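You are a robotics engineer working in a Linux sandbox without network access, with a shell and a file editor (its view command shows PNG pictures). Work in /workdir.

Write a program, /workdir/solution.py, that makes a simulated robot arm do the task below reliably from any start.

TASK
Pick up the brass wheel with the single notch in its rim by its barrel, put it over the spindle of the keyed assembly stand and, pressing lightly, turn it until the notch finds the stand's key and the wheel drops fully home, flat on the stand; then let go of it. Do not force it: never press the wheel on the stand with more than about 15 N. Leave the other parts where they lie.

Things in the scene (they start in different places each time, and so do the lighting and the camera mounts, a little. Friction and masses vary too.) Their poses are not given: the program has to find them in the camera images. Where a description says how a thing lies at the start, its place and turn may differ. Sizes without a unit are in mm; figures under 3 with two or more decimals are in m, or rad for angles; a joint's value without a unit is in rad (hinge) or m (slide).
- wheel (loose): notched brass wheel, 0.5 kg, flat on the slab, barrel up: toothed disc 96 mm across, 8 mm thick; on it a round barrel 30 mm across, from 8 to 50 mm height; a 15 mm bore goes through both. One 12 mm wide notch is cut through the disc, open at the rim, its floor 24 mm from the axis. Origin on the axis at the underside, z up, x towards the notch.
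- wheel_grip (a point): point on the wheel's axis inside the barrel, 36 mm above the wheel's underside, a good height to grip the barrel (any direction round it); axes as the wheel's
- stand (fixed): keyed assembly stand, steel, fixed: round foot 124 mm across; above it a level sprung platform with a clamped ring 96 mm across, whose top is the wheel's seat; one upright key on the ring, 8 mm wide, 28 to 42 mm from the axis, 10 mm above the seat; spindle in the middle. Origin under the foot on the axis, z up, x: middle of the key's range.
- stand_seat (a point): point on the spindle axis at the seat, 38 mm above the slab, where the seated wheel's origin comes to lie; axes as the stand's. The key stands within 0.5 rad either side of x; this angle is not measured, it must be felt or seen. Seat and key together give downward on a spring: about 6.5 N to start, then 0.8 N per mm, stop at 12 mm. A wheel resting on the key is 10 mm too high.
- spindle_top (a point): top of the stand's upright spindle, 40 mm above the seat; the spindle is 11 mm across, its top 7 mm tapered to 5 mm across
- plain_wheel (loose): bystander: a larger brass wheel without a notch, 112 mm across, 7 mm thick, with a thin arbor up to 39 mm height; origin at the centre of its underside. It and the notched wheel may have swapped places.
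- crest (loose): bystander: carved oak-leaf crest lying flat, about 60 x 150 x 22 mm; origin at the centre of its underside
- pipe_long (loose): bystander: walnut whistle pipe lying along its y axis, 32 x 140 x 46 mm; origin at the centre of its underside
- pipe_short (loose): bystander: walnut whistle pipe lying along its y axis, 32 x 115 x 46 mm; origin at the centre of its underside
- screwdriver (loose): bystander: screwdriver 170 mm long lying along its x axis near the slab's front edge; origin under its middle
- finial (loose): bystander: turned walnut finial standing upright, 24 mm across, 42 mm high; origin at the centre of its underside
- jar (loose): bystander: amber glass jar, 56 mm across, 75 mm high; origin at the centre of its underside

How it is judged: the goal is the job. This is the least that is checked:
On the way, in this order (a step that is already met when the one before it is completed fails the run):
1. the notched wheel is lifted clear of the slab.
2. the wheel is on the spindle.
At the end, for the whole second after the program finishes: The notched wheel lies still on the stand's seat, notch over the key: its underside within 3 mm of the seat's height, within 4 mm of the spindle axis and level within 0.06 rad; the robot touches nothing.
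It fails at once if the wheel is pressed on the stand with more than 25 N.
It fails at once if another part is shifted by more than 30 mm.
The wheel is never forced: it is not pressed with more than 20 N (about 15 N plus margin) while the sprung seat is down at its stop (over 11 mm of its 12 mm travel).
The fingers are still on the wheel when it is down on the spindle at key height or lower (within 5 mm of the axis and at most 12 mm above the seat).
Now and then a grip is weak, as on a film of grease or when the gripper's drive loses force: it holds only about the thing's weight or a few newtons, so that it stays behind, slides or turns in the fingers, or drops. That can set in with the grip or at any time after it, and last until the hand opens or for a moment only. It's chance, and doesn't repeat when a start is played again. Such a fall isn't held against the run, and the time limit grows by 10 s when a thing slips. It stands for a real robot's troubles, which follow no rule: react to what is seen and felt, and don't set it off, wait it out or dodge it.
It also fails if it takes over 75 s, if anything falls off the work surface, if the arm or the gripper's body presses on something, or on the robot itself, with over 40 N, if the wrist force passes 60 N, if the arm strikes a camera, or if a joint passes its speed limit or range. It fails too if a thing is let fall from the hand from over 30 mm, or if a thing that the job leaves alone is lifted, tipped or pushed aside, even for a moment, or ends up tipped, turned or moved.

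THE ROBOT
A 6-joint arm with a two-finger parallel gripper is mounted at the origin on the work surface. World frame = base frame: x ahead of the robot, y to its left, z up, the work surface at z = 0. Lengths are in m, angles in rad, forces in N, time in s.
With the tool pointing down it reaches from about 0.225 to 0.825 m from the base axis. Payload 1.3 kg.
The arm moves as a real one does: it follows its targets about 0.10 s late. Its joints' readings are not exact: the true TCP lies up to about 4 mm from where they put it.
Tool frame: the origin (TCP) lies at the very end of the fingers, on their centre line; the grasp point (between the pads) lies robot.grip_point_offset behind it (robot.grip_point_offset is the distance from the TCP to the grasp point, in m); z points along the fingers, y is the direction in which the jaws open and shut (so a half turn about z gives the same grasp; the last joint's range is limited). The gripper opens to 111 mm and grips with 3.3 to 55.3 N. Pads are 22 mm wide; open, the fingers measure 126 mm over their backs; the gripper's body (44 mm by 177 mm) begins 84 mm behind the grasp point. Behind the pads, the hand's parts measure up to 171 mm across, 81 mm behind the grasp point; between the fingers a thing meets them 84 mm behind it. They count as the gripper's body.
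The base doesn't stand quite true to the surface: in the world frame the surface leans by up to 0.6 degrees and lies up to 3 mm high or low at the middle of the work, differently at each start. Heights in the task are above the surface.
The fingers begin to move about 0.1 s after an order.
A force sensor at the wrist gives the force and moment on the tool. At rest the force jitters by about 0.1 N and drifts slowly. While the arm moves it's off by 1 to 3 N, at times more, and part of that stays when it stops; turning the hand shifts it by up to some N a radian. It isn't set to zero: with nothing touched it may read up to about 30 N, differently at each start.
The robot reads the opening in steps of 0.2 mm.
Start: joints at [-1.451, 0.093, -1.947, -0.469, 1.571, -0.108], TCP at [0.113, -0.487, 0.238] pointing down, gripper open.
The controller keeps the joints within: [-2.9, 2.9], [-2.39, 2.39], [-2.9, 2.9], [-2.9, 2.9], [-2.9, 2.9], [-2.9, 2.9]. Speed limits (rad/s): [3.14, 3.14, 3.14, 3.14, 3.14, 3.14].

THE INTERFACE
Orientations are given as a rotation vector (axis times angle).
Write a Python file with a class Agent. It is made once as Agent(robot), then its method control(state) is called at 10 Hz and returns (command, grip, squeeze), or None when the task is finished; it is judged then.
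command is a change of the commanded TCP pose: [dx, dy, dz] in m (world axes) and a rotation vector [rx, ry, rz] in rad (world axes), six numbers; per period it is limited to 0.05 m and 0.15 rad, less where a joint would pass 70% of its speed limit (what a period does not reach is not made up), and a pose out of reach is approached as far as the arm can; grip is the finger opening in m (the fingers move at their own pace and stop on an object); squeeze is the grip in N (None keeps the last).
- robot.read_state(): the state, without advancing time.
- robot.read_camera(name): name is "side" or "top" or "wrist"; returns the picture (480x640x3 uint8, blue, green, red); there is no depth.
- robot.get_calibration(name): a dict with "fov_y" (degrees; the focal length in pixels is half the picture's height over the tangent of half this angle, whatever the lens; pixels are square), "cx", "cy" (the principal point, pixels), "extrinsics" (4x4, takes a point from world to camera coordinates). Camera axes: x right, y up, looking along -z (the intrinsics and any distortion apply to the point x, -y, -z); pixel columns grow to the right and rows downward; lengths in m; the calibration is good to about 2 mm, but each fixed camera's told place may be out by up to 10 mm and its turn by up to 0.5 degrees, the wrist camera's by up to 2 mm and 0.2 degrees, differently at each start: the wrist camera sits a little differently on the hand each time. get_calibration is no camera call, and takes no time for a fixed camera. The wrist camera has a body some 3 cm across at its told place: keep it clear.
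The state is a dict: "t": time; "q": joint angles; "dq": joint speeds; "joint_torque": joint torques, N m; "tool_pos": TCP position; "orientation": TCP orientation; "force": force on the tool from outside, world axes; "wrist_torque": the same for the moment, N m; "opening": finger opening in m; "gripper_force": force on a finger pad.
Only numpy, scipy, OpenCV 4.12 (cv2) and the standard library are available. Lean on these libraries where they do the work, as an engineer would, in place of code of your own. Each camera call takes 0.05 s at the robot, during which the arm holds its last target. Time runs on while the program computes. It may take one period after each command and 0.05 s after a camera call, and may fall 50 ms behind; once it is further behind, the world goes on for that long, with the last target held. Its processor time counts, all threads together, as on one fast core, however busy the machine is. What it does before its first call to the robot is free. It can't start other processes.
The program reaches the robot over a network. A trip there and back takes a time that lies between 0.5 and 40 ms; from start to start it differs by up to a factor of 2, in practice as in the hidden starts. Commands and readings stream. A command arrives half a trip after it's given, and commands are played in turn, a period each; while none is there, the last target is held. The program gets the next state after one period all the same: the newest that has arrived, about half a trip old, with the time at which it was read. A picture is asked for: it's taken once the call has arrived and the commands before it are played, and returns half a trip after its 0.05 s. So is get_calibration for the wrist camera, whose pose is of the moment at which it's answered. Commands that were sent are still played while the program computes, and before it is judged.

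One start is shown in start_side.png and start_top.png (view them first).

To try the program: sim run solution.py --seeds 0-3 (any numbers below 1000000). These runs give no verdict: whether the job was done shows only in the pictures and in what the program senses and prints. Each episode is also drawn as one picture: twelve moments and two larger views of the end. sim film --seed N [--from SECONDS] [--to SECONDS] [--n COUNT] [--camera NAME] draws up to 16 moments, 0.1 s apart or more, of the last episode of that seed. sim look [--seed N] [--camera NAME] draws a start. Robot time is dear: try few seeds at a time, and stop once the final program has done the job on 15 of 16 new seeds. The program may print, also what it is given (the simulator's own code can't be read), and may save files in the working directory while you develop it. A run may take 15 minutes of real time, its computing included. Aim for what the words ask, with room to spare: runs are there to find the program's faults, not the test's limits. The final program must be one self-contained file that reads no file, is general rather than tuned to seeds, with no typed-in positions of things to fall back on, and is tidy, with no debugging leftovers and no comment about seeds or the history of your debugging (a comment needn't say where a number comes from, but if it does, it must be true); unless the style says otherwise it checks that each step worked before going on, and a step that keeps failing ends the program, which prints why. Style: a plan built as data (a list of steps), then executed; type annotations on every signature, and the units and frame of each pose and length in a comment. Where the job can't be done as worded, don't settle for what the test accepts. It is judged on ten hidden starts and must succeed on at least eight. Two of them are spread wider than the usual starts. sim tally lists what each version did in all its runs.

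View /workdir/start_side.png

View /workdir/start_top.png

```bash
cd /workdir; ls -la; sim --help; sim run --help; sim look --help; sim film --help; nproc; python3 -V
```

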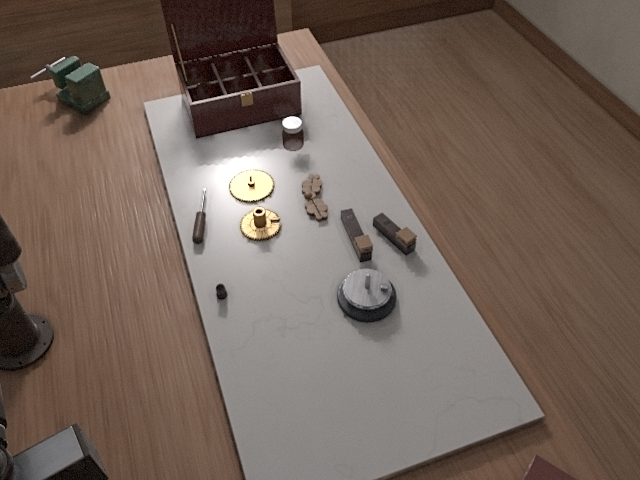

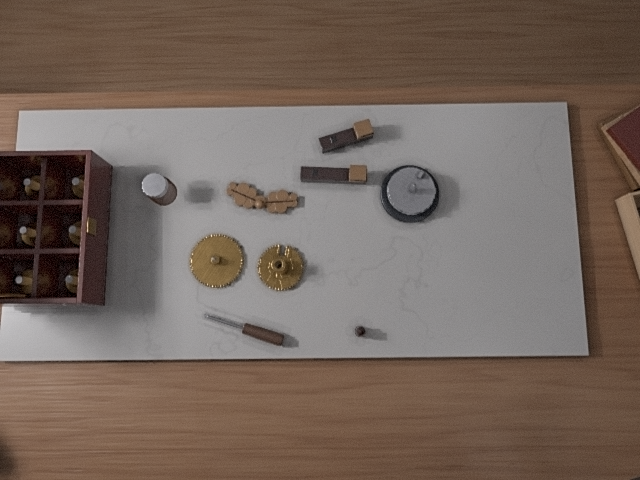

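```text
total 816
drwxr-xr-x  3 agent agent   4096 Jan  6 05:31 .
drwxr-xr-x 23 root  root    4096 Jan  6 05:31 ..
drwxr-xr-x  2 agent agent   4096 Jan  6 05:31 pics
-rw-r--r--  1 agent agent 414620 Jan  1  1970 start_side.png
-rw-r--r--  1 agent agent 403073 Jan  1  1970 start_top.png
usage: sim [-h] {run,look,film,tally} ...

positional arguments:
  {run,look,film,tally}

options:
  -h, --help            show this help message and exit
usage: sim run [-h] [--seeds SEEDS] [--film] program

positional arguments:
  program

options:
  -h, --help     show this help message and exit
  --seeds SEEDS
  --film
usage: sim look [-h] [--seed SEED] [--camera CAMERA]

options:
  -h, --help       show this help message and exit
  --seed SEED
  --camera CAMERA
usage: sim film [-h] [--seed SEED] [--from START] [--to STOP] [--n N]
                [--camera CAMERA]

options:
  -h, --help       show this help message and exit
  --seed SEED
  --from START
  --to STOP
  --n N
  --camera CAMERA
4
Python 3.13.15
```

```bash
cd /workdir; for s in 1 2 3 4 5 6 7 8; do sim look --seed $s --camera top; done; sim look --seed 1 --camera wrist; sim look --seed 1 --camera side; ls pics; sim tally
```

```text
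picture: /workdir/pics/look_1.png
picture: /workdir/pics/look_2.png
picture: /workdir/pics/look_3.png
picture: /workdir/pics/look_4.png
picture: /workdir/pics/look_5.png
picture: /workdir/pics/look_6.png
picture: /workdir/pics/look_7.png
picture: /workdir/pics/look_8.png
picture: /workdir/pics/look_9.png
picture: /workdir/pics/look_10.png
look_1.png
look_10.png
look_2.png
look_3.png
look_4.png
look_5.png
look_6.png
look_7.png
look_8.png
look_9.png
no runs yet
```

```bash
cd /workdir; python3 -c "
import cv2,numpy as np
I=[cv2.imread(f'pics/look_{i}.png') for i in range(1,11)]
print([i.shape for i in I])
I.append(np.zeros_like(I[0]));I.append(I[-1])
cv2.imwrite('m.png',np.vstack([np.hstack(I[k:k+3]) for k in (0,3,6,9)]))"
```

View /workdir/m.png

```text
[(480, 640, 3), (480, 640, 3), (480, 640, 3), (480, 640, 3), (480, 640, 3), (480, 640, 3), (480, 640, 3), (480, 640, 3), (480, 640, 3), (480, 640, 3)]
```

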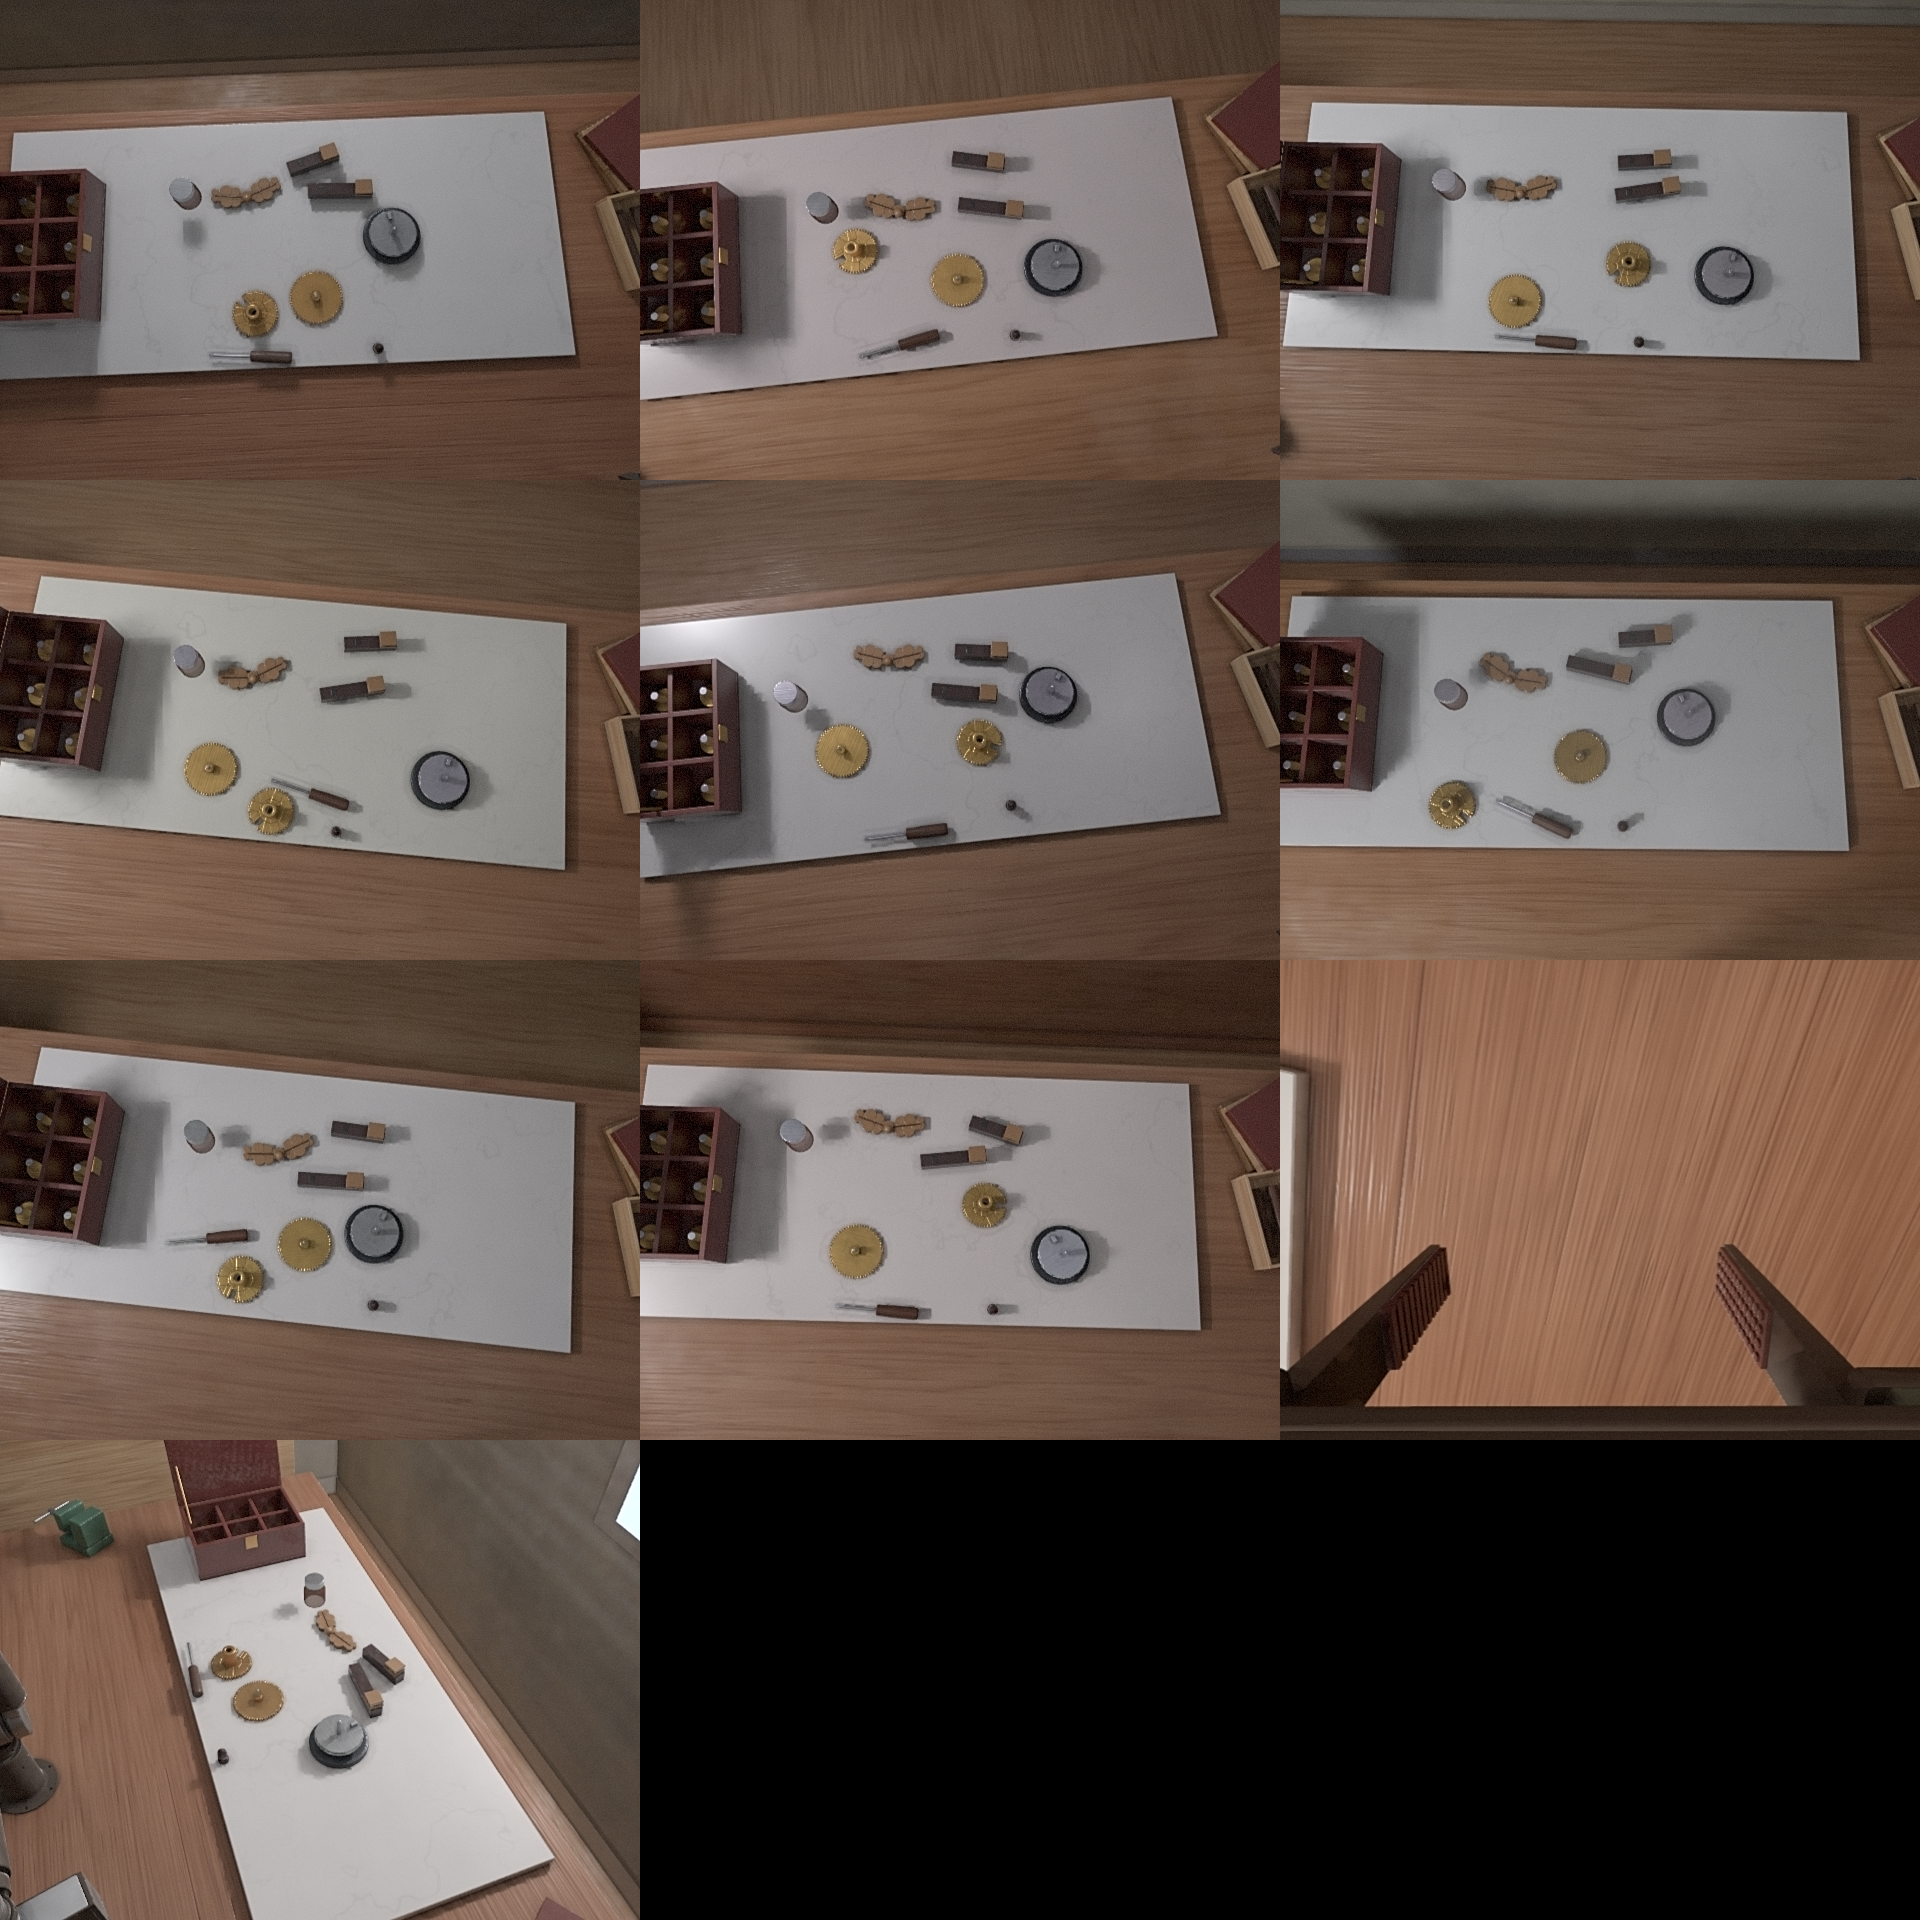

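```bash
cd /workdir; mkdir -p d; cat > probe.py <<'E'
import numpy as np, cv2, pickle
np.set_printoptions(precision=4,suppress=True)
class Agent:
    def __init__(s,robot):
        s.r=robot
        print([a for a in dir(robot) if not a.startswith('_')], robot.grip_point_offset)
        st=robot.read_state(); print(st)
        D={'state':st}
        for n in ('top','side','wrist'):
            c=robot.get_calibration(n); print(n,c); E=np.linalg.inv(np.array(c['extrinsics'])); print(E)
            D[n]=(robot.read_camera(n),c)
        pickle.dump(D,open('d/probe.pk','wb'))
    def control(s,st): return None
E
sim run probe.py --seeds 1; ls d
```

```text
seed 1: ran (1.53 s)
  peaks (forces smoothed over 0.04 s; joint_speed as a share of its limit): {'wrist_N': 1.88, 'joint_speed': 0.02}
  printed:
    ['IKError', 'get_calibration', 'grip_point_offset', 'read_camera', 'read_state'] 0.0115
    {'t': 0.0, 'q': array([-1.4549,  0.1039, -1.9538, -0.4595,  1.567 , -0.1076]), 'dq': array([ 0.0046, -0.0387,  0.0495, -0.0625,  0.0042,  0.0018]), 'joint_torque': array([  0.1044, -10.6387,   8.0348,  -1.8265,   0.0132,   0.0134]), 'tool_pos': array([ 0.1095, -0.4833,  0.2285]), 'orientation': array([-2.4423,  1.9493,  0.0346]), 'force': array([ 0.9174, -5.8242, -2.645 ]), 'wrist_torque': array([ 0.0163, -0.0043,  0.0234]), 'gripper_force': 0.0, 'opening': 0.11115}
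    top {'fov_y': 45.2706057456212, 'cx': 326.5118400653541, 'cy': 232.28353716902535, 'extrinsics': array([[-0.0409, -0.9991, -0.01  ,  0.0416],
           [ 0.9789, -0.0421,  0.2001, -0.6203],
           [-0.2004, -0.0016,  0.9797, -1.1336],
           [ 0.    ,  0.    ,  0.    ,  1.    ]])}
    [[-0.0409  0.9789 -0.2004  0.3817]
     [-0.9991 -0.0421 -0.0016  0.0136]
     [-0.01    0.2001  0.9797  1.2352]
     [ 0.      0.      0.      1.    ]]
    side {'fov_y': 43.756396043643406, 'cx': 311.2682216934239, 'cy': 229.8586343756531, 'extrinsics': array([[ 0.9413, -0.3365, -0.0275, -0.5804],
           [ 0.2686,  0.697 ,  0.6648, -0.2329],
           [-0.2045, -0.6332,  0.7465, -1.2135],
           [ 0.    ,  0.    ,  0.    ,  1.    ]])}
    [[ 0.9413  0.2686 -0.2045  0.3607]
     [-0.3365  0.697  -0.6332 -0.8014]
     [-0.0275  0.6648  0.7465  1.0447]
     [ 0.      0.      0.      1.    ]]
    wrist {'fov_y': 58.568472068086756, 'cx': 315.06367597295343, 'cy': 236.57170612435738, 'extrinsics': array([[-0.975 , -0.2223,  0.0018, -0.0052],
           [ 0.212 , -0.9322, -0.2933, -0.4354],
           [ 0.0669, -0.2856,  0.956 , -0.5433],
           [ 0.    ,  0.    ,  0.    ,  1.    ]])}
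    [[-0.975   0.212   0.0669  0.1236]
     [-0.2223 -0.9322 -0.2856 -0.5622]
     [ 0.0018 -0.2933  0.956   0.3917]
     [ 0.      0.      0.      1.    ]]
1 run
probe.pk
```

```bash
cd /workdir; cat > t.py <<'E'
import numpy as np,cv2,pickle
from scipy.spatial.transform import Rotation as R
np.set_printoptions(precision=4,suppress=True)
D=pickle.load(open('d/probe.pk','rb'))
def ray(c,u,v):
    f=240/np.tan(np.radians(c['fov_y'])/2);T=np.linalg.inv(c['extrinsics'])
    d=T[:3,:3]@np.array([(u-c['cx'])/f,-(v-c['cy'])/f,-1]);return T[:3,3],d/np.linalg.norm(d)
def tri(a,b):
    o1,d1=ray(D['top'][1],*a);o2,d2=ray(D['side'][1],*b)
    t=np.linalg.lstsq(np.c_[d1,-d2],o2-o1,rcond=None)[0];print(o1+t[0]*d1,o2+t[1]*d2)
tri((544,112),(554,419));tri((14,133),(323,68));tri((316,297),(258,260));tri((253,312),(229,209));tri((393,229),(339,279));tri((85,170),(304,105));tri((80,320),(198,128))
s=D['state'];T=np.eye(4);T[:3,:3]=R.from_rotvec(s['orientation']).as_matrix();T[:3,3]=s['tool_pos']
print(T,np.linalg.inv(T)@np.linalg.inv(D['wrist'][1]['extrinsics']))
cv2.imwrite('m.png',cv2.resize(np.vstack([D['top'][0][130:380,150:470],D['side'][0][150:400,130:450]]),None,fx=3,fy=3,interpolation=cv2.INTER_CUBIC))
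E
python3 t.py
```

View /workdir/m.png

```text
[ 0.8999 -0.4983 -0.0178] [ 0.9092 -0.4997 -0.0134]
[ 0.9067  0.7337 -0.0254] [ 0.917   0.7324 -0.0218]
[ 0.4941  0.044  -0.002 ] [ 0.5047  0.0433 -0.0011]
[0.4643 0.1728 0.0488] [0.4773 0.1721 0.0496]
[ 0.6209 -0.122   0.0706] [ 0.6344 -0.1232  0.0735]
[ 0.8022  0.5548 -0.0049] [ 0.7926  0.5556 -0.0078]
[0.4655 0.5455 0.0079] [0.4793 0.5447 0.0085]
[[ 0.2216 -0.9751 -0.007   0.1095]
 [-0.9747 -0.2218  0.0268 -0.4833]
 [-0.0277  0.0009 -0.9996  0.2285]
 [ 0.      0.      0.      1.    ]] [[ 0.0005  0.9638  0.2668  0.0756]
 [ 1.     -0.0002 -0.0011  0.0039]
 [-0.001   0.2668 -0.9638 -0.1654]
 [ 0.      0.      0.      1.    ]]
```

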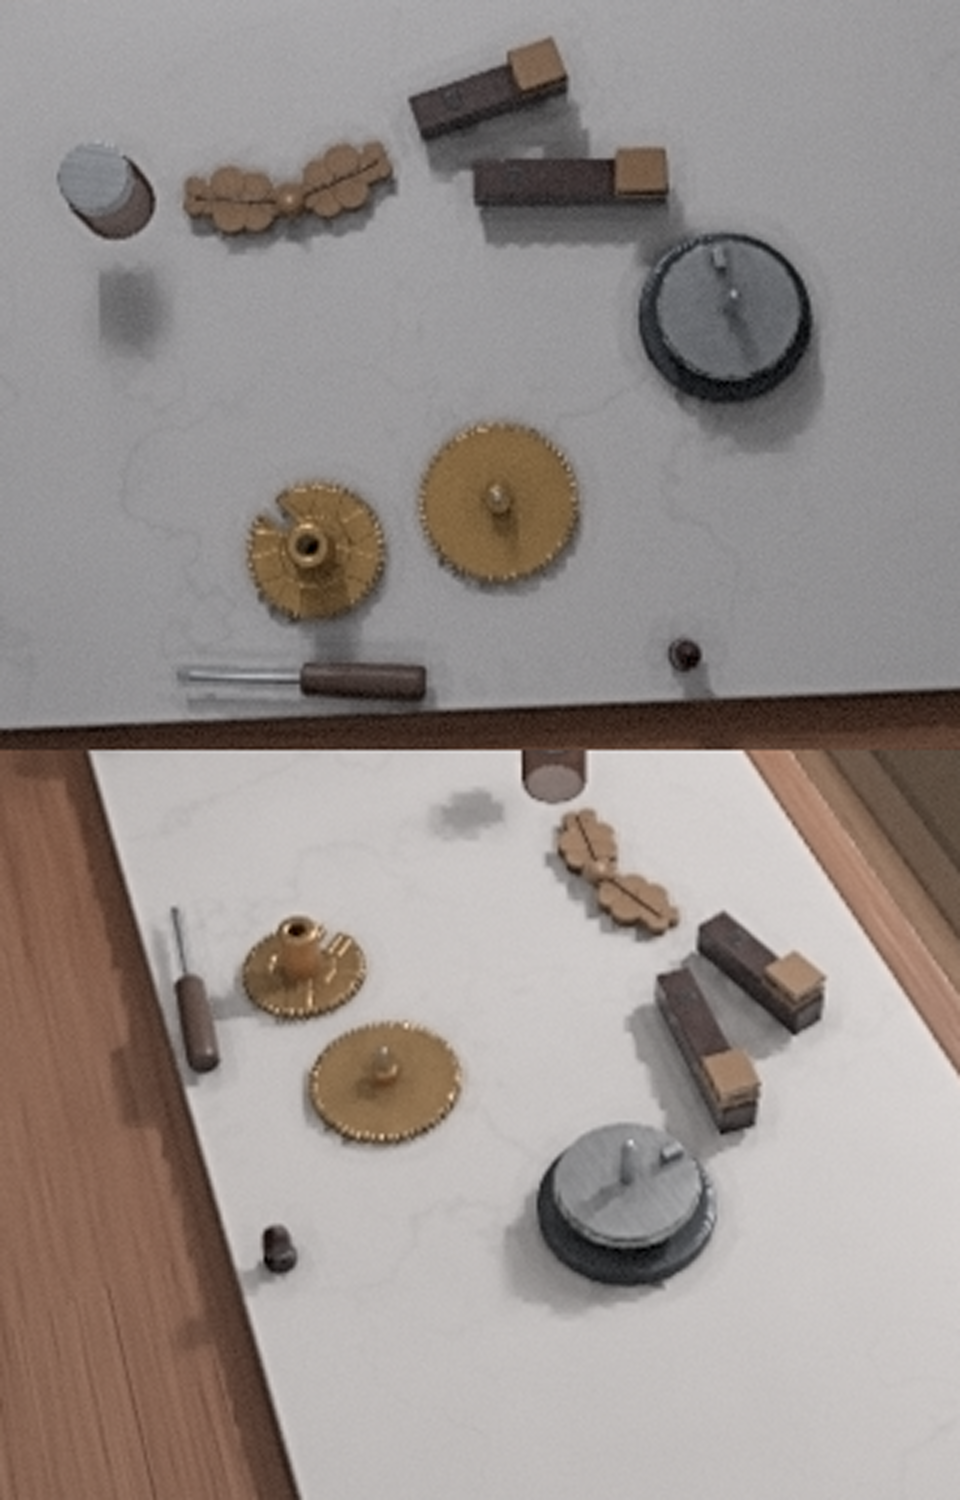

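```bash
cd /workdir; cat > probe.py <<'E'
import numpy as np, cv2, pickle, time
from scipy.spatial.transform import Rotation as R
np.set_printoptions(precision=4,suppress=True)
def P(c):
    f=240/np.tan(np.radians(c['fov_y'])/2)
    return np.array([[f,0,c['cx']],[0,f,c['cy']],[0,0,1]])@np.diag([1,-1,-1])@np.array(c['extrinsics'])[:3]
def coarse(img,c):
    s=0.002;x0,y0=0.2,-0.6
    H=P(c)@np.array([[s,0,x0],[0,s,y0],[0,0,0.008],[0,0,1]])
    im=cv2.warpPerspective(img,H,(350,600),flags=cv2.INTER_LINEAR|cv2.WARP_INVERSE_MAP)
    im=cv2.GaussianBlur(im,(0,0),1)
    hsv=cv2.cvtColor(im,cv2.COLOR_BGR2HSV)
    brass=(cv2.inRange(hsv,(16,90,40),(35,255,255))>0).astype(np.float32)
    g=np.arange(-40,41)*s;r=np.hypot(*np.meshgrid(g,g))
    def ring(m,a,b):
        k=((r>=a)&(r<b)).astype(np.float32);return cv2.filter2D(m,-1,k/k.sum())
    w=ring(brass,.02,.046)-ring(brass,.05,.056)
    L=np.log(hsv[...,2].astype(np.float32)+10)
    grey=(hsv[...,1]<70).astype(np.float32)
    st=np.minimum(ring(L,.066,.072)-ring(L,.054,.061),ring(L,.0,.04)-ring(L,.054,.061))*ring(grey,0,.045)
    o=[]
    for m in (w,st):
        _,v,_,p=cv2.minMaxLoc(m);o.append(np.array([x0+p[0]*s,y0+p[1]*s]));print(v,o[-1])
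    return o
def down(yaw): return R.from_euler('z',yaw)*R.from_euler('x',np.pi)
class Agent:
    def __init__(s,robot):
        s.r=robot;s.st=robot.read_state();s.p=s.st['tool_pos'].copy();s.R=R.from_rotvec(s.st['orientation']);s.g=.111;s.sq=40
        s.D=[];s.log=[];s.gen=s.run()
    def control(s,st):
        s.st=st;s.log.append((st,s.p.copy(),s.R.as_rotvec()))
        try: c=next(s.gen)
        except StopIteration:
            pickle.dump((s.D,s.log),open(f'd/p{int(time.time())}.pk','wb'));return None
        s.p=s.p+c[:3];s.R=R.from_rotvec(c[3:])*s.R
        return c,s.g,s.sq
    def wait(s,n):
        for _ in range(n): yield np.zeros(6)
    def move(s,p,yaw,v=.25):
        d=np.array(p)-s.p;w=(down(yaw)*s.R.inv()).as_rotvec()
        n=int(max(np.linalg.norm(d)/v*15,np.linalg.norm(w)/1.2*15,3))+1
        u=np.linspace(0,1,n+1);u=np.diff(u*u*(3-2*u))
        for a in u: yield np.r_[d*a,w*a]
        yield from s.wait(4)
        print('t',round(s.st['t'],1),'err',s.st['tool_pos']-s.p,(R.from_rotvec(s.st['orientation'])*s.R.inv()).as_rotvec(),s.st['q'],s.st['force'])
    def snap(s,tag,n='wrist'):
        im=s.r.read_camera(n);c=s.r.get_calibration(n);s.D.append((tag,im,c,s.r.read_state()));return im,c
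    def run(s):
        w,st=coarse(*s.snap('top','top'));s.snap('side','side')
        yield from s.move([*(st-[.03,0]),.16],0);s.snap('stand')
        yield from s.move([*(st-[.03,0]),.10],0);s.snap('stand')
        yield from s.move([*(st-[.075,0]),.10],0);s.snap('stand')
        yield from s.move([*(st-[.03,0]),.12],1.2);s.snap('stand')
        yield from s.move([*(w-[.03,0]),.13],0);s.snap('wheel')
        yield from s.move([*(w-[.03,0]),.08],0);s.snap('wheel')
        yield from s.move([*(w),.08],1.5);s.snap('wheel')
E
python3 - <<'E'
import probe,pickle,cv2
D=pickle.load(open('d/probe.pk','rb'))
for i in range(1,9): probe.coarse(cv2.imread(f'pics/look_{i}.png'),D['top'][1])
E
sim run probe.py --seeds 1-2
```

```text
0.9174107313156128 [0.464 0.174]
0.6060805320739746 [ 0.622 -0.126]
0.9508928656578064 [0.602 0.258]
0.7619445323944092 [ 0.55  -0.168]
0.8995535969734192 [ 0.562 -0.028]
0.7800514698028564 [ 0.53  -0.234]
0.9397321343421936 [0.426 0.14 ]
0.7698822021484375 [ 0.478 -0.222]
0.9255952835083008 [ 0.566 -0.008]
0.8004055023193359 [ 0.668 -0.166]
0.9701619744300842 [0.538 0.076]
0.5768718719482422 [ 0.618 -0.158]
0.9315476417541504 [0.454 0.204]
0.7739064693450928 [ 0.54  -0.082]
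0.941964328289032 [ 0.604 -0.022]
0.8924121856689453 [ 0.49  -0.178]
seed 1: ran (15.5 s, 0.06 s of it while the program computed)
  peaks (forces smoothed over 0.04 s; joint_speed as a share of its limit): {'wrist_N': 1.88, 'joint_speed': 0.42}
  printed:
    0.9196428656578064 [0.464 0.174]
    0.6115260124206543 [ 0.622 -0.126]
    t 4.3 err [ 0.0039 -0.0017  0.01  ] [ 0.0021 -0.0281  0.0073] [-0.3032  0.4151 -1.7616 -0.6321  1.5813 -0.3103] [ 1.9621 -1.0373 -3.0478]
    t 5.2 err [ 0.0043 -0.0043  0.0109] [-0.0006 -0.0291  0.0041] [-0.3063  0.5103 -1.8274 -0.7948  1.5791 -0.3103] [ 1.9799 -1.1027 -2.8056]
    t 6.1 err [ 0.0026 -0.0072  0.009 ] [ 0.001 -0.026 -0.002] [-0.3367  0.4333 -1.9711 -0.8578  1.5803 -0.3346] [ 2.0625 -1.1064 -3.0973]
    t 8.2 err [ 0.003  -0.0038  0.0105] [ 0.0257 -0.01    0.0066] [-0.3132  0.4781 -1.79   -0.6988  1.5983 -1.5198] [-1.4662  1.0115 -3.0998]
    t 10.8 err [ 0.0027 -0.0009  0.0098] [ 0.0034 -0.0263  0.0055] [ 0.2644  0.1871 -2.2187 -0.8613  1.5672  0.2588] [ 1.9622 -1.0364 -3.0251]
    t 11.7 err [ 0.004  -0.0036  0.0115] [ 0.002  -0.0308  0.0038] [ 0.2593  0.3086 -2.2789 -1.0469  1.5649  0.2555] [ 1.847  -1.2077 -3.2469]
    t 14.1 err [ 0.003  -0.0044  0.0096] [ 0.0252 -0.001   0.0079] [ 0.229   0.3566 -2.1856 -0.978   1.5951 -1.2788] [-2.5065  0.6205 -2.9905]
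seed 2: ran (15.27 s, 0.06 s of it while the program computed)
  peaks (forces smoothed over 0.04 s; joint_speed as a share of its limit): {'wrist_N': 1.47, 'joint_speed': 0.39}
  printed:
    0.9598214626312256 [0.634 0.242]
    0.7708406448364258 [ 0.55  -0.182]
    t 3.7 err [-0.0017 -0.0029  0.0078] [-0.0078 -0.0222 -0.0018] [-0.4414  0.2985 -1.9466 -0.6977  1.5732 -0.4396] [-0.5406 -0.841  -8.624 ]
    t 4.6 err [-0.0005 -0.0032  0.0089] [-0.0093 -0.0247 -0.0013] [-0.4409  0.4089 -2.0159 -0.8802  1.5729 -0.4396] [-0.4479 -0.5734 -8.6264]
    t 5.5 err [-0.0013 -0.002   0.0072] [-0.006  -0.0219 -0.0005] [-0.4784  0.3353 -2.1455 -0.9322  1.5755 -0.4779] [-0.6267 -0.6717 -8.7348]
    t 7.5 err [-0.0022 -0.0031  0.0081] [ 0.0164 -0.0156  0.0006] [-0.45    0.3691 -1.9855 -0.7907  1.5924 -1.6505] [-2.0153 -0.6289 -8.6673]
    t 10.6 err [-0.0018 -0.0023  0.0077] [-0.0067 -0.0217 -0.0038] [ 0.3004  0.5416 -1.6613 -0.6508  1.5579  0.3041] [-0.5292 -0.8081 -8.8275]
    t 11.5 err [-0.0011 -0.0022  0.0085] [-0.0075 -0.0234 -0.0011] [ 0.3006  0.62   -1.7057 -0.775   1.5567  0.3015] [-0.7171 -0.7102 -8.7117]
    t 13.9 err [-0.0021 -0.0026  0.0075] [ 0.0212 -0.0092  0.0028] [ 0.2767  0.6705 -1.6062 -0.7205  1.5886 -1.2259] [-2.3246 -0.725  -8.7924]
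seed 1 drawn, picture: /workdir/pics/film_3_1.png
seed 2 drawn, picture: /workdir/pics/film_3_2.png
2 run
```

```bash
cd /workdir; ls d; cat > t.py <<'E'
import numpy as np,cv2,pickle,glob
from scipy.spatial.transform import Rotation as R
np.set_printoptions(precision=4,suppress=True,linewidth=200)
ims=[]
for f in sorted(glob.glob('d/p1*.pk')):
    D,log=pickle.load(open(f,'rb'))
    ims+=[d[1] for d in D[2:]]
    for d in D[2:]:
        s=d[3];T=np.eye(4);T[:3,:3]=R.from_rotvec(s['orientation']).as_matrix();T[:3,3]=s['tool_pos']
        X=np.linalg.inv(T)@np.linalg.inv(d[2]['extrinsics']);print(X[:3,3],R.from_matrix(X[:3,:3]).as_rotvec())
D,log=pickle.load(open(sorted(glob.glob('d/p1*.pk'))[0],'rb'))
for st,p,r in log[:100]: print(round(st['t'],2),p,(st['tool_pos']-p)*1000,st['force'],st['q'][:3])
ims+=[ims[0]*0]
cv2.imwrite('m.png',np.vstack([np.hstack(ims[k:k+3]) for k in range(0,15,3)]))
E
python3 t.py
```

View /workdir/m.png

```text
p1799213671.pk
probe.pk
[ 0.0755  0.0039 -0.1651] [2.0766 2.0759 0.2816]
[ 0.0755  0.0039 -0.1651] [2.0766 2.0759 0.2816]
[ 0.0755  0.0039 -0.1651] [2.0766 2.0759 0.2816]
[ 0.0755  0.0039 -0.1651] [2.0766 2.0759 0.2816]
[ 0.0755  0.0039 -0.1651] [2.0766 2.0759 0.2816]
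[ 0.0755  0.0039 -0.1651] [2.0766 2.0759 0.2816]
[ 0.0755  0.0039 -0.1651] [2.0766 2.0759 0.2816]
0.0 [ 0.1095 -0.4833  0.2285] [0. 0. 0.] [ 0.9174 -5.8242 -2.645 ] [-1.4549  0.1039 -1.9538]
0.29 [ 0.1105 -0.4825  0.2283] [-0.9732 -0.8081  0.1965] [ 1.1826 -5.9335 -2.4898] [-1.4548  0.1039 -1.9537]
0.39 [ 0.1136 -0.4803  0.2279] [-4.2723 -2.1382 -0.8272] [ 0.0493 -5.3953 -4.8974] [-1.4539  0.1051 -1.9552]
0.49 [ 0.1185 -0.4766  0.2272] [-4.9107 -7.0972  4.9369] [ 0.6933 -5.4946 -2.5435] [-1.447   0.0984 -1.9541]
0.59 [ 0.1252 -0.4717  0.2263] [-5.8801 -9.2192  7.9158] [ 0.8634 -5.5014 -3.2087] [-1.4354  0.0903 -1.96  ]
0.69 [ 0.1335 -0.4655  0.2251] [ -6.9131 -10.6423   9.6621] [ 0.8923 -5.4626 -3.6797] [-1.4197  0.0816 -1.97  ]
0.79 [ 0.1434 -0.4581  0.2237] [ -8.0851 -11.9021  10.7832] [ 0.8887 -5.4742 -3.1767] [-1.4005  0.0727 -1.9822]
0.89 [ 0.1548 -0.4498  0.2221] [ -9.3798 -13.0923  11.478 ] [ 0.9739 -5.6366 -3.1159] [-1.3777  0.0637 -1.996 ]
0.99 [ 0.1674 -0.4404  0.2203] [-10.7163 -14.2331  11.9427] [ 1.2219 -5.5655 -3.0172] [-1.3515  0.0548 -2.0108]
1.09 [ 0.1812 -0.4302  0.2183] [-12.0402 -15.2948  12.2544] [ 0.4898 -4.9265 -3.0859] [-1.3217  0.0461 -2.0261]
1.19 [ 0.1962 -0.4191  0.2162] [-13.3159 -16.249   12.489 ] [ 0.9962 -5.1734 -3.5765] [-1.2884  0.038  -2.0415]
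1.29 [ 0.2121 -0.4073  0.2139] [-14.4726 -17.1147  12.7017] [ 1.298  -5.174  -2.3879] [-1.2516  0.0308 -2.0565]
1.39 [ 0.2288 -0.3949  0.2116] [-15.5056 -17.8875  12.8911] [ 2.1078 -4.4798 -3.3772] [-1.2115  0.025  -2.0704]
1.49 [ 0.2463 -0.382   0.2091] [-16.4091 -18.5611  13.0598] [ 1.4848 -4.4611 -2.9567] [-1.1683  0.021  -2.083 ]
1.59 [ 0.2644 -0.3685  0.2065] [-17.1894 -19.1355  13.1957] [ 1.0576 -3.4956 -3.816 ] [-1.1225  0.0193 -2.0937]
1.69 [ 0.2831 -0.3547  0.2038] [-17.9139 -19.5048  13.5811] [ 1.5162 -4.6592 -3.4921] [-1.0743  0.0194 -2.1023]
1.79 [ 0.3021 -0.3406  0.2011] [-18.4231 -19.8816  15.4329] [ 1.0601 -3.5946 -2.8398] [-1.0243  0.0194 -2.1081]
1.89 [ 0.3215 -0.3263  0.1984] [-18.6066 -20.3556  17.5431] [ 1.7736 -4.1455 -2.0345] [-0.9728  0.0224 -2.1106]
1.99 [ 0.341  -0.3119  0.1956] [-19.0474 -20.3196  17.6902] [ 1.9192 -3.7416 -3.0614] [-0.9208  0.0315 -2.111 ]
2.09 [ 0.3605 -0.2974  0.1929] [-20.0813 -19.3254  16.3168] [ 2.701  -3.5745 -3.3278] [-0.8685  0.0442 -2.111 ]
2.19 [ 0.38   -0.283   0.1901] [-21.8107 -17.5286  13.7124] [ 2.9613 -2.1256 -4.0392] [-0.8167  0.0602 -2.1099]
2.29 [ 0.3993 -0.2687  0.1873] [-22.0269 -17.3794  13.4604] [ 3.1874 -2.9197 -2.4468] [-0.7659  0.0787 -2.1007]
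2.39 [ 0.4184 -0.2546  0.1846] [-21.8767 -17.3125  13.5273] [ 2.7104 -2.6966 -2.4666] [-0.7166  0.0996 -2.0874]
2.49 [ 0.437  -0.2407  0.182 ] [-21.5866 -17.1023  13.527 ] [ 2.6994 -2.4065 -3.1978] [-0.6692  0.1223 -2.0711]
2.59 [ 0.4552 -0.2273  0.1794] [-21.1409 -16.8108  13.5218] [ 2.4458 -1.9091 -3.0975] [-0.6241  0.1465 -2.0521]
2.69 [ 0.4727 -0.2144  0.1769] [-20.566  -16.4252  13.4832] [ 2.3631 -2.8967 -2.6099] [-0.5816  0.1718 -2.0306]
2.79 [ 0.4894 -0.202   0.1746] [-19.798  -15.873   13.4273] [ 2.1829 -2.2862 -2.1351] [-0.5419  0.1975 -2.0072]
2.89 [ 0.5053 -0.1902  0.1723] [-18.9181 -15.2631  13.339 ] [ 2.0489 -1.6813 -2.9653] [-0.5051  0.2234 -1.9823]
2.99 [ 0.5202 -0.1791  0.1702] [-17.8788 -14.5294  13.2285] [ 1.6858 -2.1419 -3.3279] [-0.4714  0.249  -1.9564]
3.09 [ 0.5341 -0.1689  0.1682] [-16.501  -13.7052  13.1911] [ 1.8891 -1.7107 -4.1215] [-0.4407  0.2739 -1.93  ]
3.19 [ 0.5467 -0.1595  0.1664] [-13.6534 -13.4535  13.4002] [ 2.7108 -1.8165 -3.8253] [-0.4133  0.2999 -1.9007]
3.29 [ 0.558  -0.1511  0.1648] [-10.8736 -13.1052  13.1965] [ 2.6439 -1.045  -3.561 ] [-0.3892  0.3249 -1.8721]
3.39 [ 0.5679 -0.1438  0.1634] [ -8.9543 -12.1551  12.197 ] [ 2.4556 -1.8812 -3.2632] [-0.3682  0.3474 -1.8464]
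3.49 [ 0.5763 -0.1376  0.1622] [ -6.9015 -10.9561  11.5869] [ 2.1542 -1.6646 -3.7189] [-0.3502  0.3668 -1.8232]
3.59 [ 0.583  -0.1327  0.1613] [-4.8406 -9.5201 11.1294] [ 2.1251 -1.2926 -3.8883] [-0.3351  0.3831 -1.8031]
3.69 [ 0.5879 -0.129   0.1606] [-2.6802 -7.7424 10.77  ] [ 1.8086 -1.415  -3.5983] [-0.3226  0.3961 -1.7867]
3.79 [ 0.591  -0.1268  0.1601] [-0.3473 -5.4756 10.4578] [ 2.5224 -1.0664 -3.1034] [-0.3127  0.4058 -1.7741]
3.89 [ 0.592 -0.126  0.16 ] [ 2.1954 -2.6074 10.1521] [ 1.9671 -1.2672 -3.1083] [-0.3051  0.412  -1.7661]
3.99 [ 0.592 -0.126  0.16 ] [4.0208 0.225  9.9906] [ 1.6839 -0.8258 -3.2058] [-0.3001  0.4146 -1.7625]
4.09 [ 0.592 -0.126  0.16 ] [ 4.1905 -0.3267 10.0061] [ 2.0575 -1.1398 -3.3678] [-0.3012  0.4151 -1.7617]
4.19 [ 0.592 -0.126  0.16 ] [ 4.1309 -0.9264 10.0439] [ 1.9403 -1.2224 -3.0995] [-0.3027  0.4151 -1.7616]
4.29 [ 0.592 -0.126  0.16 ] [ 3.9127 -1.682  10.0453] [ 1.9621 -1.0373 -3.0478] [-0.3032  0.4151 -1.7616]
4.49 [ 0.592  -0.126   0.1506] [ 3.7832 -3.4073 19.1563] [ 1.7155 -0.9408 -2.4596] [-0.3051  0.416  -1.7612]
4.59 [ 0.592 -0.126  0.13 ] [ 6.8638 -4.9494 35.0455] [ 2.057  -1.56   -1.2432] [-0.3057  0.4278 -1.7648]
4.69 [ 0.592  -0.126   0.1094] [ 6.8805 -5.4705 37.7145] [ 2.6189 -2.0269 -3.6557] [-0.306   0.4552 -1.785 ]
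4.79 [ 0.592 -0.126  0.1  ] [ 5.734  -5.2064 26.0755] [ 1.7088 -1.4012 -3.6997] [-0.3062  0.4875 -1.8072]
4.89 [ 0.592 -0.126  0.1  ] [ 5.2078 -5.149  14.2181] [ 2.2604 -1.2834 -4.0897] [-0.3064  0.5068 -1.8193]
4.99 [ 0.592 -0.126  0.1  ] [ 5.2337 -4.9422 11.9797] [ 1.8959 -1.3725 -3.0583] [-0.3063  0.5103 -1.8236]
5.09 [ 0.592 -0.126  0.1  ] [ 4.9571 -4.7142 11.6269] [ 1.9019 -1.1732 -2.9191] [-0.3064  0.5103 -1.8255]
5.19 [ 0.592 -0.126  0.1  ] [ 4.2792 -4.3252 10.9341] [ 1.9799 -1.1027 -2.8056] [-0.3063  0.5103 -1.8274]
5.39 [ 0.585 -0.126  0.1  ] [10.4127 -3.9883 10.1303] [ 2.3319 -1.2545 -2.6386] [-0.3065  0.51   -1.8309]
5.49 [ 0.5695 -0.126   0.1   ] [18.1564 -2.5911  4.8024] [ 2.7863 -1.1527 -4.0406] [-0.3088  0.5064 -1.8525]
5.59 [ 0.554 -0.126  0.1  ] [20.9003 -1.2308  4.5109] [ 2.4681 -0.6542 -3.2053] [-0.3152  0.484  -1.8945]
5.69 [ 0.547 -0.126  0.1  ] [13.3221 -1.8425  4.7271] [ 1.0937 -1.1436 -3.6016] [-0.3233  0.4586 -1.939 ]
5.79 [ 0.547 -0.126  0.1  ] [ 4.5702 -3.1616  5.116 ] [ 1.2713 -0.8119 -3.5402] [-0.3297  0.4433 -1.9649]
5.89 [ 0.547 -0.126  0.1  ] [ 2.8756 -5.1998  6.9113] [ 1.8313 -1.0208 -3.2913] [-0.3335  0.4374 -1.9704]
5.99 [ 0.547 -0.126  0.1  ] [ 2.6059 -6.6616  8.2164] [ 1.5528 -1.4024 -3.095 ] [-0.3358  0.4348 -1.9709]
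6.09 [ 0.547 -0.126  0.1  ] [ 2.5543 -7.2337  9.0217] [ 2.0625 -1.1064 -3.0973] [-0.3367  0.4333 -1.9711]
6.29 [ 0.5475 -0.126   0.1002] [ 2.3088 -6.4758  9.5567] [ 1.9897 -1.1672 -3.1954] [-0.3353  0.4318 -1.9712]
6.39 [ 0.5489 -0.126   0.1009] [ 1.136  -5.3456  8.9055] [ 1.7358 -0.971  -3.1241] [-0.3335  0.4318 -1.9713]
6.49 [ 0.5512 -0.126   0.1018] [-0.9625 -4.0819  7.83  ] [ 2.0203 -1.2564 -3.2055] [-0.3317  0.4317 -1.9711]
6.59 [ 0.554  -0.126   0.1031] [-2.9025 -3.4034  7.2511] [ 1.3326 -0.9093 -3.3954] [-0.3305  0.4319 -1.9662]
6.69 [ 0.5574 -0.126   0.1046] [-3.1149 -3.4351  8.523 ] [ 1.0638 -1.2901 -2.5947] [-0.3294  0.4319 -1.9556]
6.79 [ 0.5612 -0.126   0.1063] [-3.4019 -3.4597  9.9883] [ 0.9601 -0.3943 -3.8062] [-0.3282  0.4319 -1.9431]
6.89 [ 0.5653 -0.126   0.1081] [-3.3309 -3.5662 11.2935] [ 1.396  -0.5992 -3.2715] [-0.3269  0.4333 -1.9283]
6.99 [ 0.5695 -0.126   0.11  ] [-3.7315 -3.5324 11.2131] [ 0.8107  0.0003 -3.289 ] [-0.3255  0.437  -1.9129]
7.09 [ 0.5737 -0.126   0.1119] [-3.7563 -3.5469 11.2768] [ 0.4423  0.5657 -3.14  ] [-0.324   0.4413 -1.8961]
7.19 [ 0.5778 -0.126   0.1137] [-3.663  -3.5463 11.3279] [-0.0435  0.8509 -3.4235] [-0.3223  0.4458 -1.879 ]
7.29 [ 0.5816 -0.126   0.1154] [-3.3993 -3.5523 11.4504] [-0.113  -0.1927 -3.3492] [-0.3207  0.4505 -1.8621]
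7.39 [ 0.585  -0.126   0.1169] [-2.9823 -3.5539 11.6365] [-0.7689  0.2288 -3.2445] [-0.319   0.4549 -1.8459]
7.49 [ 0.5878 -0.126   0.1182] [-2.4056 -3.5515 11.8928] [-0.6506  0.5355 -2.6216] [-0.3175  0.4591 -1.8311]
7.59 [ 0.5901 -0.126   0.1191] [-1.6719 -3.5491 12.2227] [-1.2351  0.7385 -3.3273] [-0.3161  0.4628 -1.8184]
7.69 [ 0.5915 -0.126   0.1198] [-0.7806 -3.5446 12.6191] [-1.3545  0.4093 -3.033 ] [-0.315   0.4657 -1.8083]
7.79 [ 0.592 -0.126  0.12 ] [ 0.2718 -3.54   13.0958] [-1.6339  0.5185 -2.6871] [-0.3142  0.4677 -1.8015]
7.89 [ 0.592 -0.126  0.12 ] [ 1.4726 -3.6105 12.9764] [-1.4119  0.8114 -3.1402] [-0.3137  0.4704 -1.7963]
7.99 [ 0.592 -0.126  0.12 ] [ 2.1774 -3.7141 11.9216] [-1.4448  0.8143 -2.7463] [-0.3135  0.4738 -1.7932]
8.09 [ 0.592 -0.126  0.12 ] [ 2.6678 -3.764  11.0245] [-1.5304  0.8477 -2.9702] [-0.3133  0.4765 -1.7912]
8.19 [ 0.592 -0.126  0.12 ] [ 2.9933 -3.7874 10.4609] [-1.4662  1.0115 -3.0998] [-0.3132  0.4781 -1.79  ]
8.39 [ 0.591  -0.124   0.1201] [ 4.2937 -5.6602  9.9683] [-1.5994  0.595  -2.9782] [-0.3129  0.4794 -1.789 ]
8.49 [ 0.588  -0.1184  0.1203] [  7.5983 -10.029    9.8152] [-1.3272  0.6438 -3.2596] [-0.3107  0.4794 -1.789 ]
8.59 [ 0.5832 -0.1094  0.1206] [ 10.172  -14.2203   7.4356] [-1.334   0.8338 -3.5739] [-0.3042  0.4773 -1.7988]
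8.69 [ 0.577  -0.0975  0.121 ] [ 11.6637 -17.4543   5.8872] [-1.1495  0.3881 -3.7263] [-0.2928  0.4673 -1.8196]
8.79 [ 0.5694 -0.0831  0.1214] [ 13.6136 -20.4595   6.0647] [-0.457   0.2848 -3.3584] [-0.277   0.4513 -1.846 ]
8.89 [ 0.5607 -0.0665  0.122 ] [ 15.0794 -22.8646   6.0744] [-1.2049 -0.0571 -3.7399] [-0.257   0.432  -1.8778]
8.99 [ 0.551  -0.0482  0.1226] [ 16.387  -24.756    6.2514] [-0.69    0.0672 -3.2793] [-0.2328  0.4102 -1.9128]
9.09 [ 0.5407 -0.0286  0.1232] [ 17.383  -26.3314   6.4261] [-0.6564  0.3526 -3.6166] [-0.2046  0.3868 -1.9497]
9.19 [ 0.5298 -0.0079  0.1239] [ 18.126  -27.4447   6.6209] [ 0.3124  0.3283 -2.4381] [-0.1728  0.3627 -1.9872]
9.29 [0.5186 0.0133 0.1246] [ 18.6136 -28.1037   6.826 ] [ 0.7794  1.0212 -3.1548] [-0.1375  0.3385 -2.0238]
9.39 [0.5074 0.0347 0.1254] [ 18.8419 -28.3007   7.0294] [-0.0686  0.1981 -3.8111] [-0.0992  0.3149 -2.0584]
9.49 [0.4962 0.0559 0.1261] [ 18.805  -28.0538   7.2293] [ 0.32    0.673  -3.9908] [-0.0584  0.2926 -2.0903]
9.59 [0.4853 0.0766 0.1268] [ 18.5085 -27.3592   7.4225] [ 0.7182  0.4637 -2.5321] [-0.016   0.2722 -2.1186]
9.69 [0.475  0.0962 0.1274] [ 17.9476 -26.223    7.5999] [ 1.8559 -0.0867 -2.6681] [ 0.0272  0.2539 -2.1429]
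9.79 [0.4653 0.1145 0.128 ] [ 17.0901 -24.3956   7.7771] [ 1.3632 -1.063  -1.9343] [ 0.0706  0.2382 -2.163 ]
9.89 [0.4566 0.1311 0.1286] [ 15.8051 -21.4783   7.9414] [ 1.5902 -0.9212 -2.9441] [ 0.1139  0.2251 -2.179 ]
9.99 [0.449  0.1455 0.129 ] [ 13.9015 -17.0524   8.1009] [ 1.7153 -0.4206 -3.6337] [ 0.1568  0.2146 -2.1911]
10.09 [0.4428 0.1574 0.1294] [ 11.4639 -10.7206   8.2709] [ 2.4154 -0.4356 -3.1671] [ 0.1934  0.2066 -2.1999]
10.19 [0.438  0.1664 0.1297] [ 9.7582 -8.7361  8.3989] [ 1.8025 -0.3474 -2.2932] [ 0.2224  0.2007 -2.2059]
10.29 [0.435  0.172  0.1299] [ 7.3201 -3.6682  8.6251] [ 2.5575 -1.2794 -2.831 ] [ 0.2454  0.1967 -2.2097]
10.39 [0.434 0.174 0.13 ] [5.0764 0.53   8.8558] [ 1.8768 -0.7851 -3.0664] [ 0.2604  0.1944 -2.2117]
10.49 [0.434 0.174 0.13 ] [3.5283 1.3374 8.9536] [ 2.1786 -1.114  -3.1208] [ 0.2656  0.1921 -2.2141]
Traceback (most recent call last):
  File "/workdir/t.py", line 14, in <module>
    cv2.imwrite('m.png',np.vstack([np.hstack(ims[k:k+3]) for k in range(0,15,3)]))
                                   ~~~~~~~~~^^^^^^^^^^^^
ValueError: need at least one array to concatenate
```

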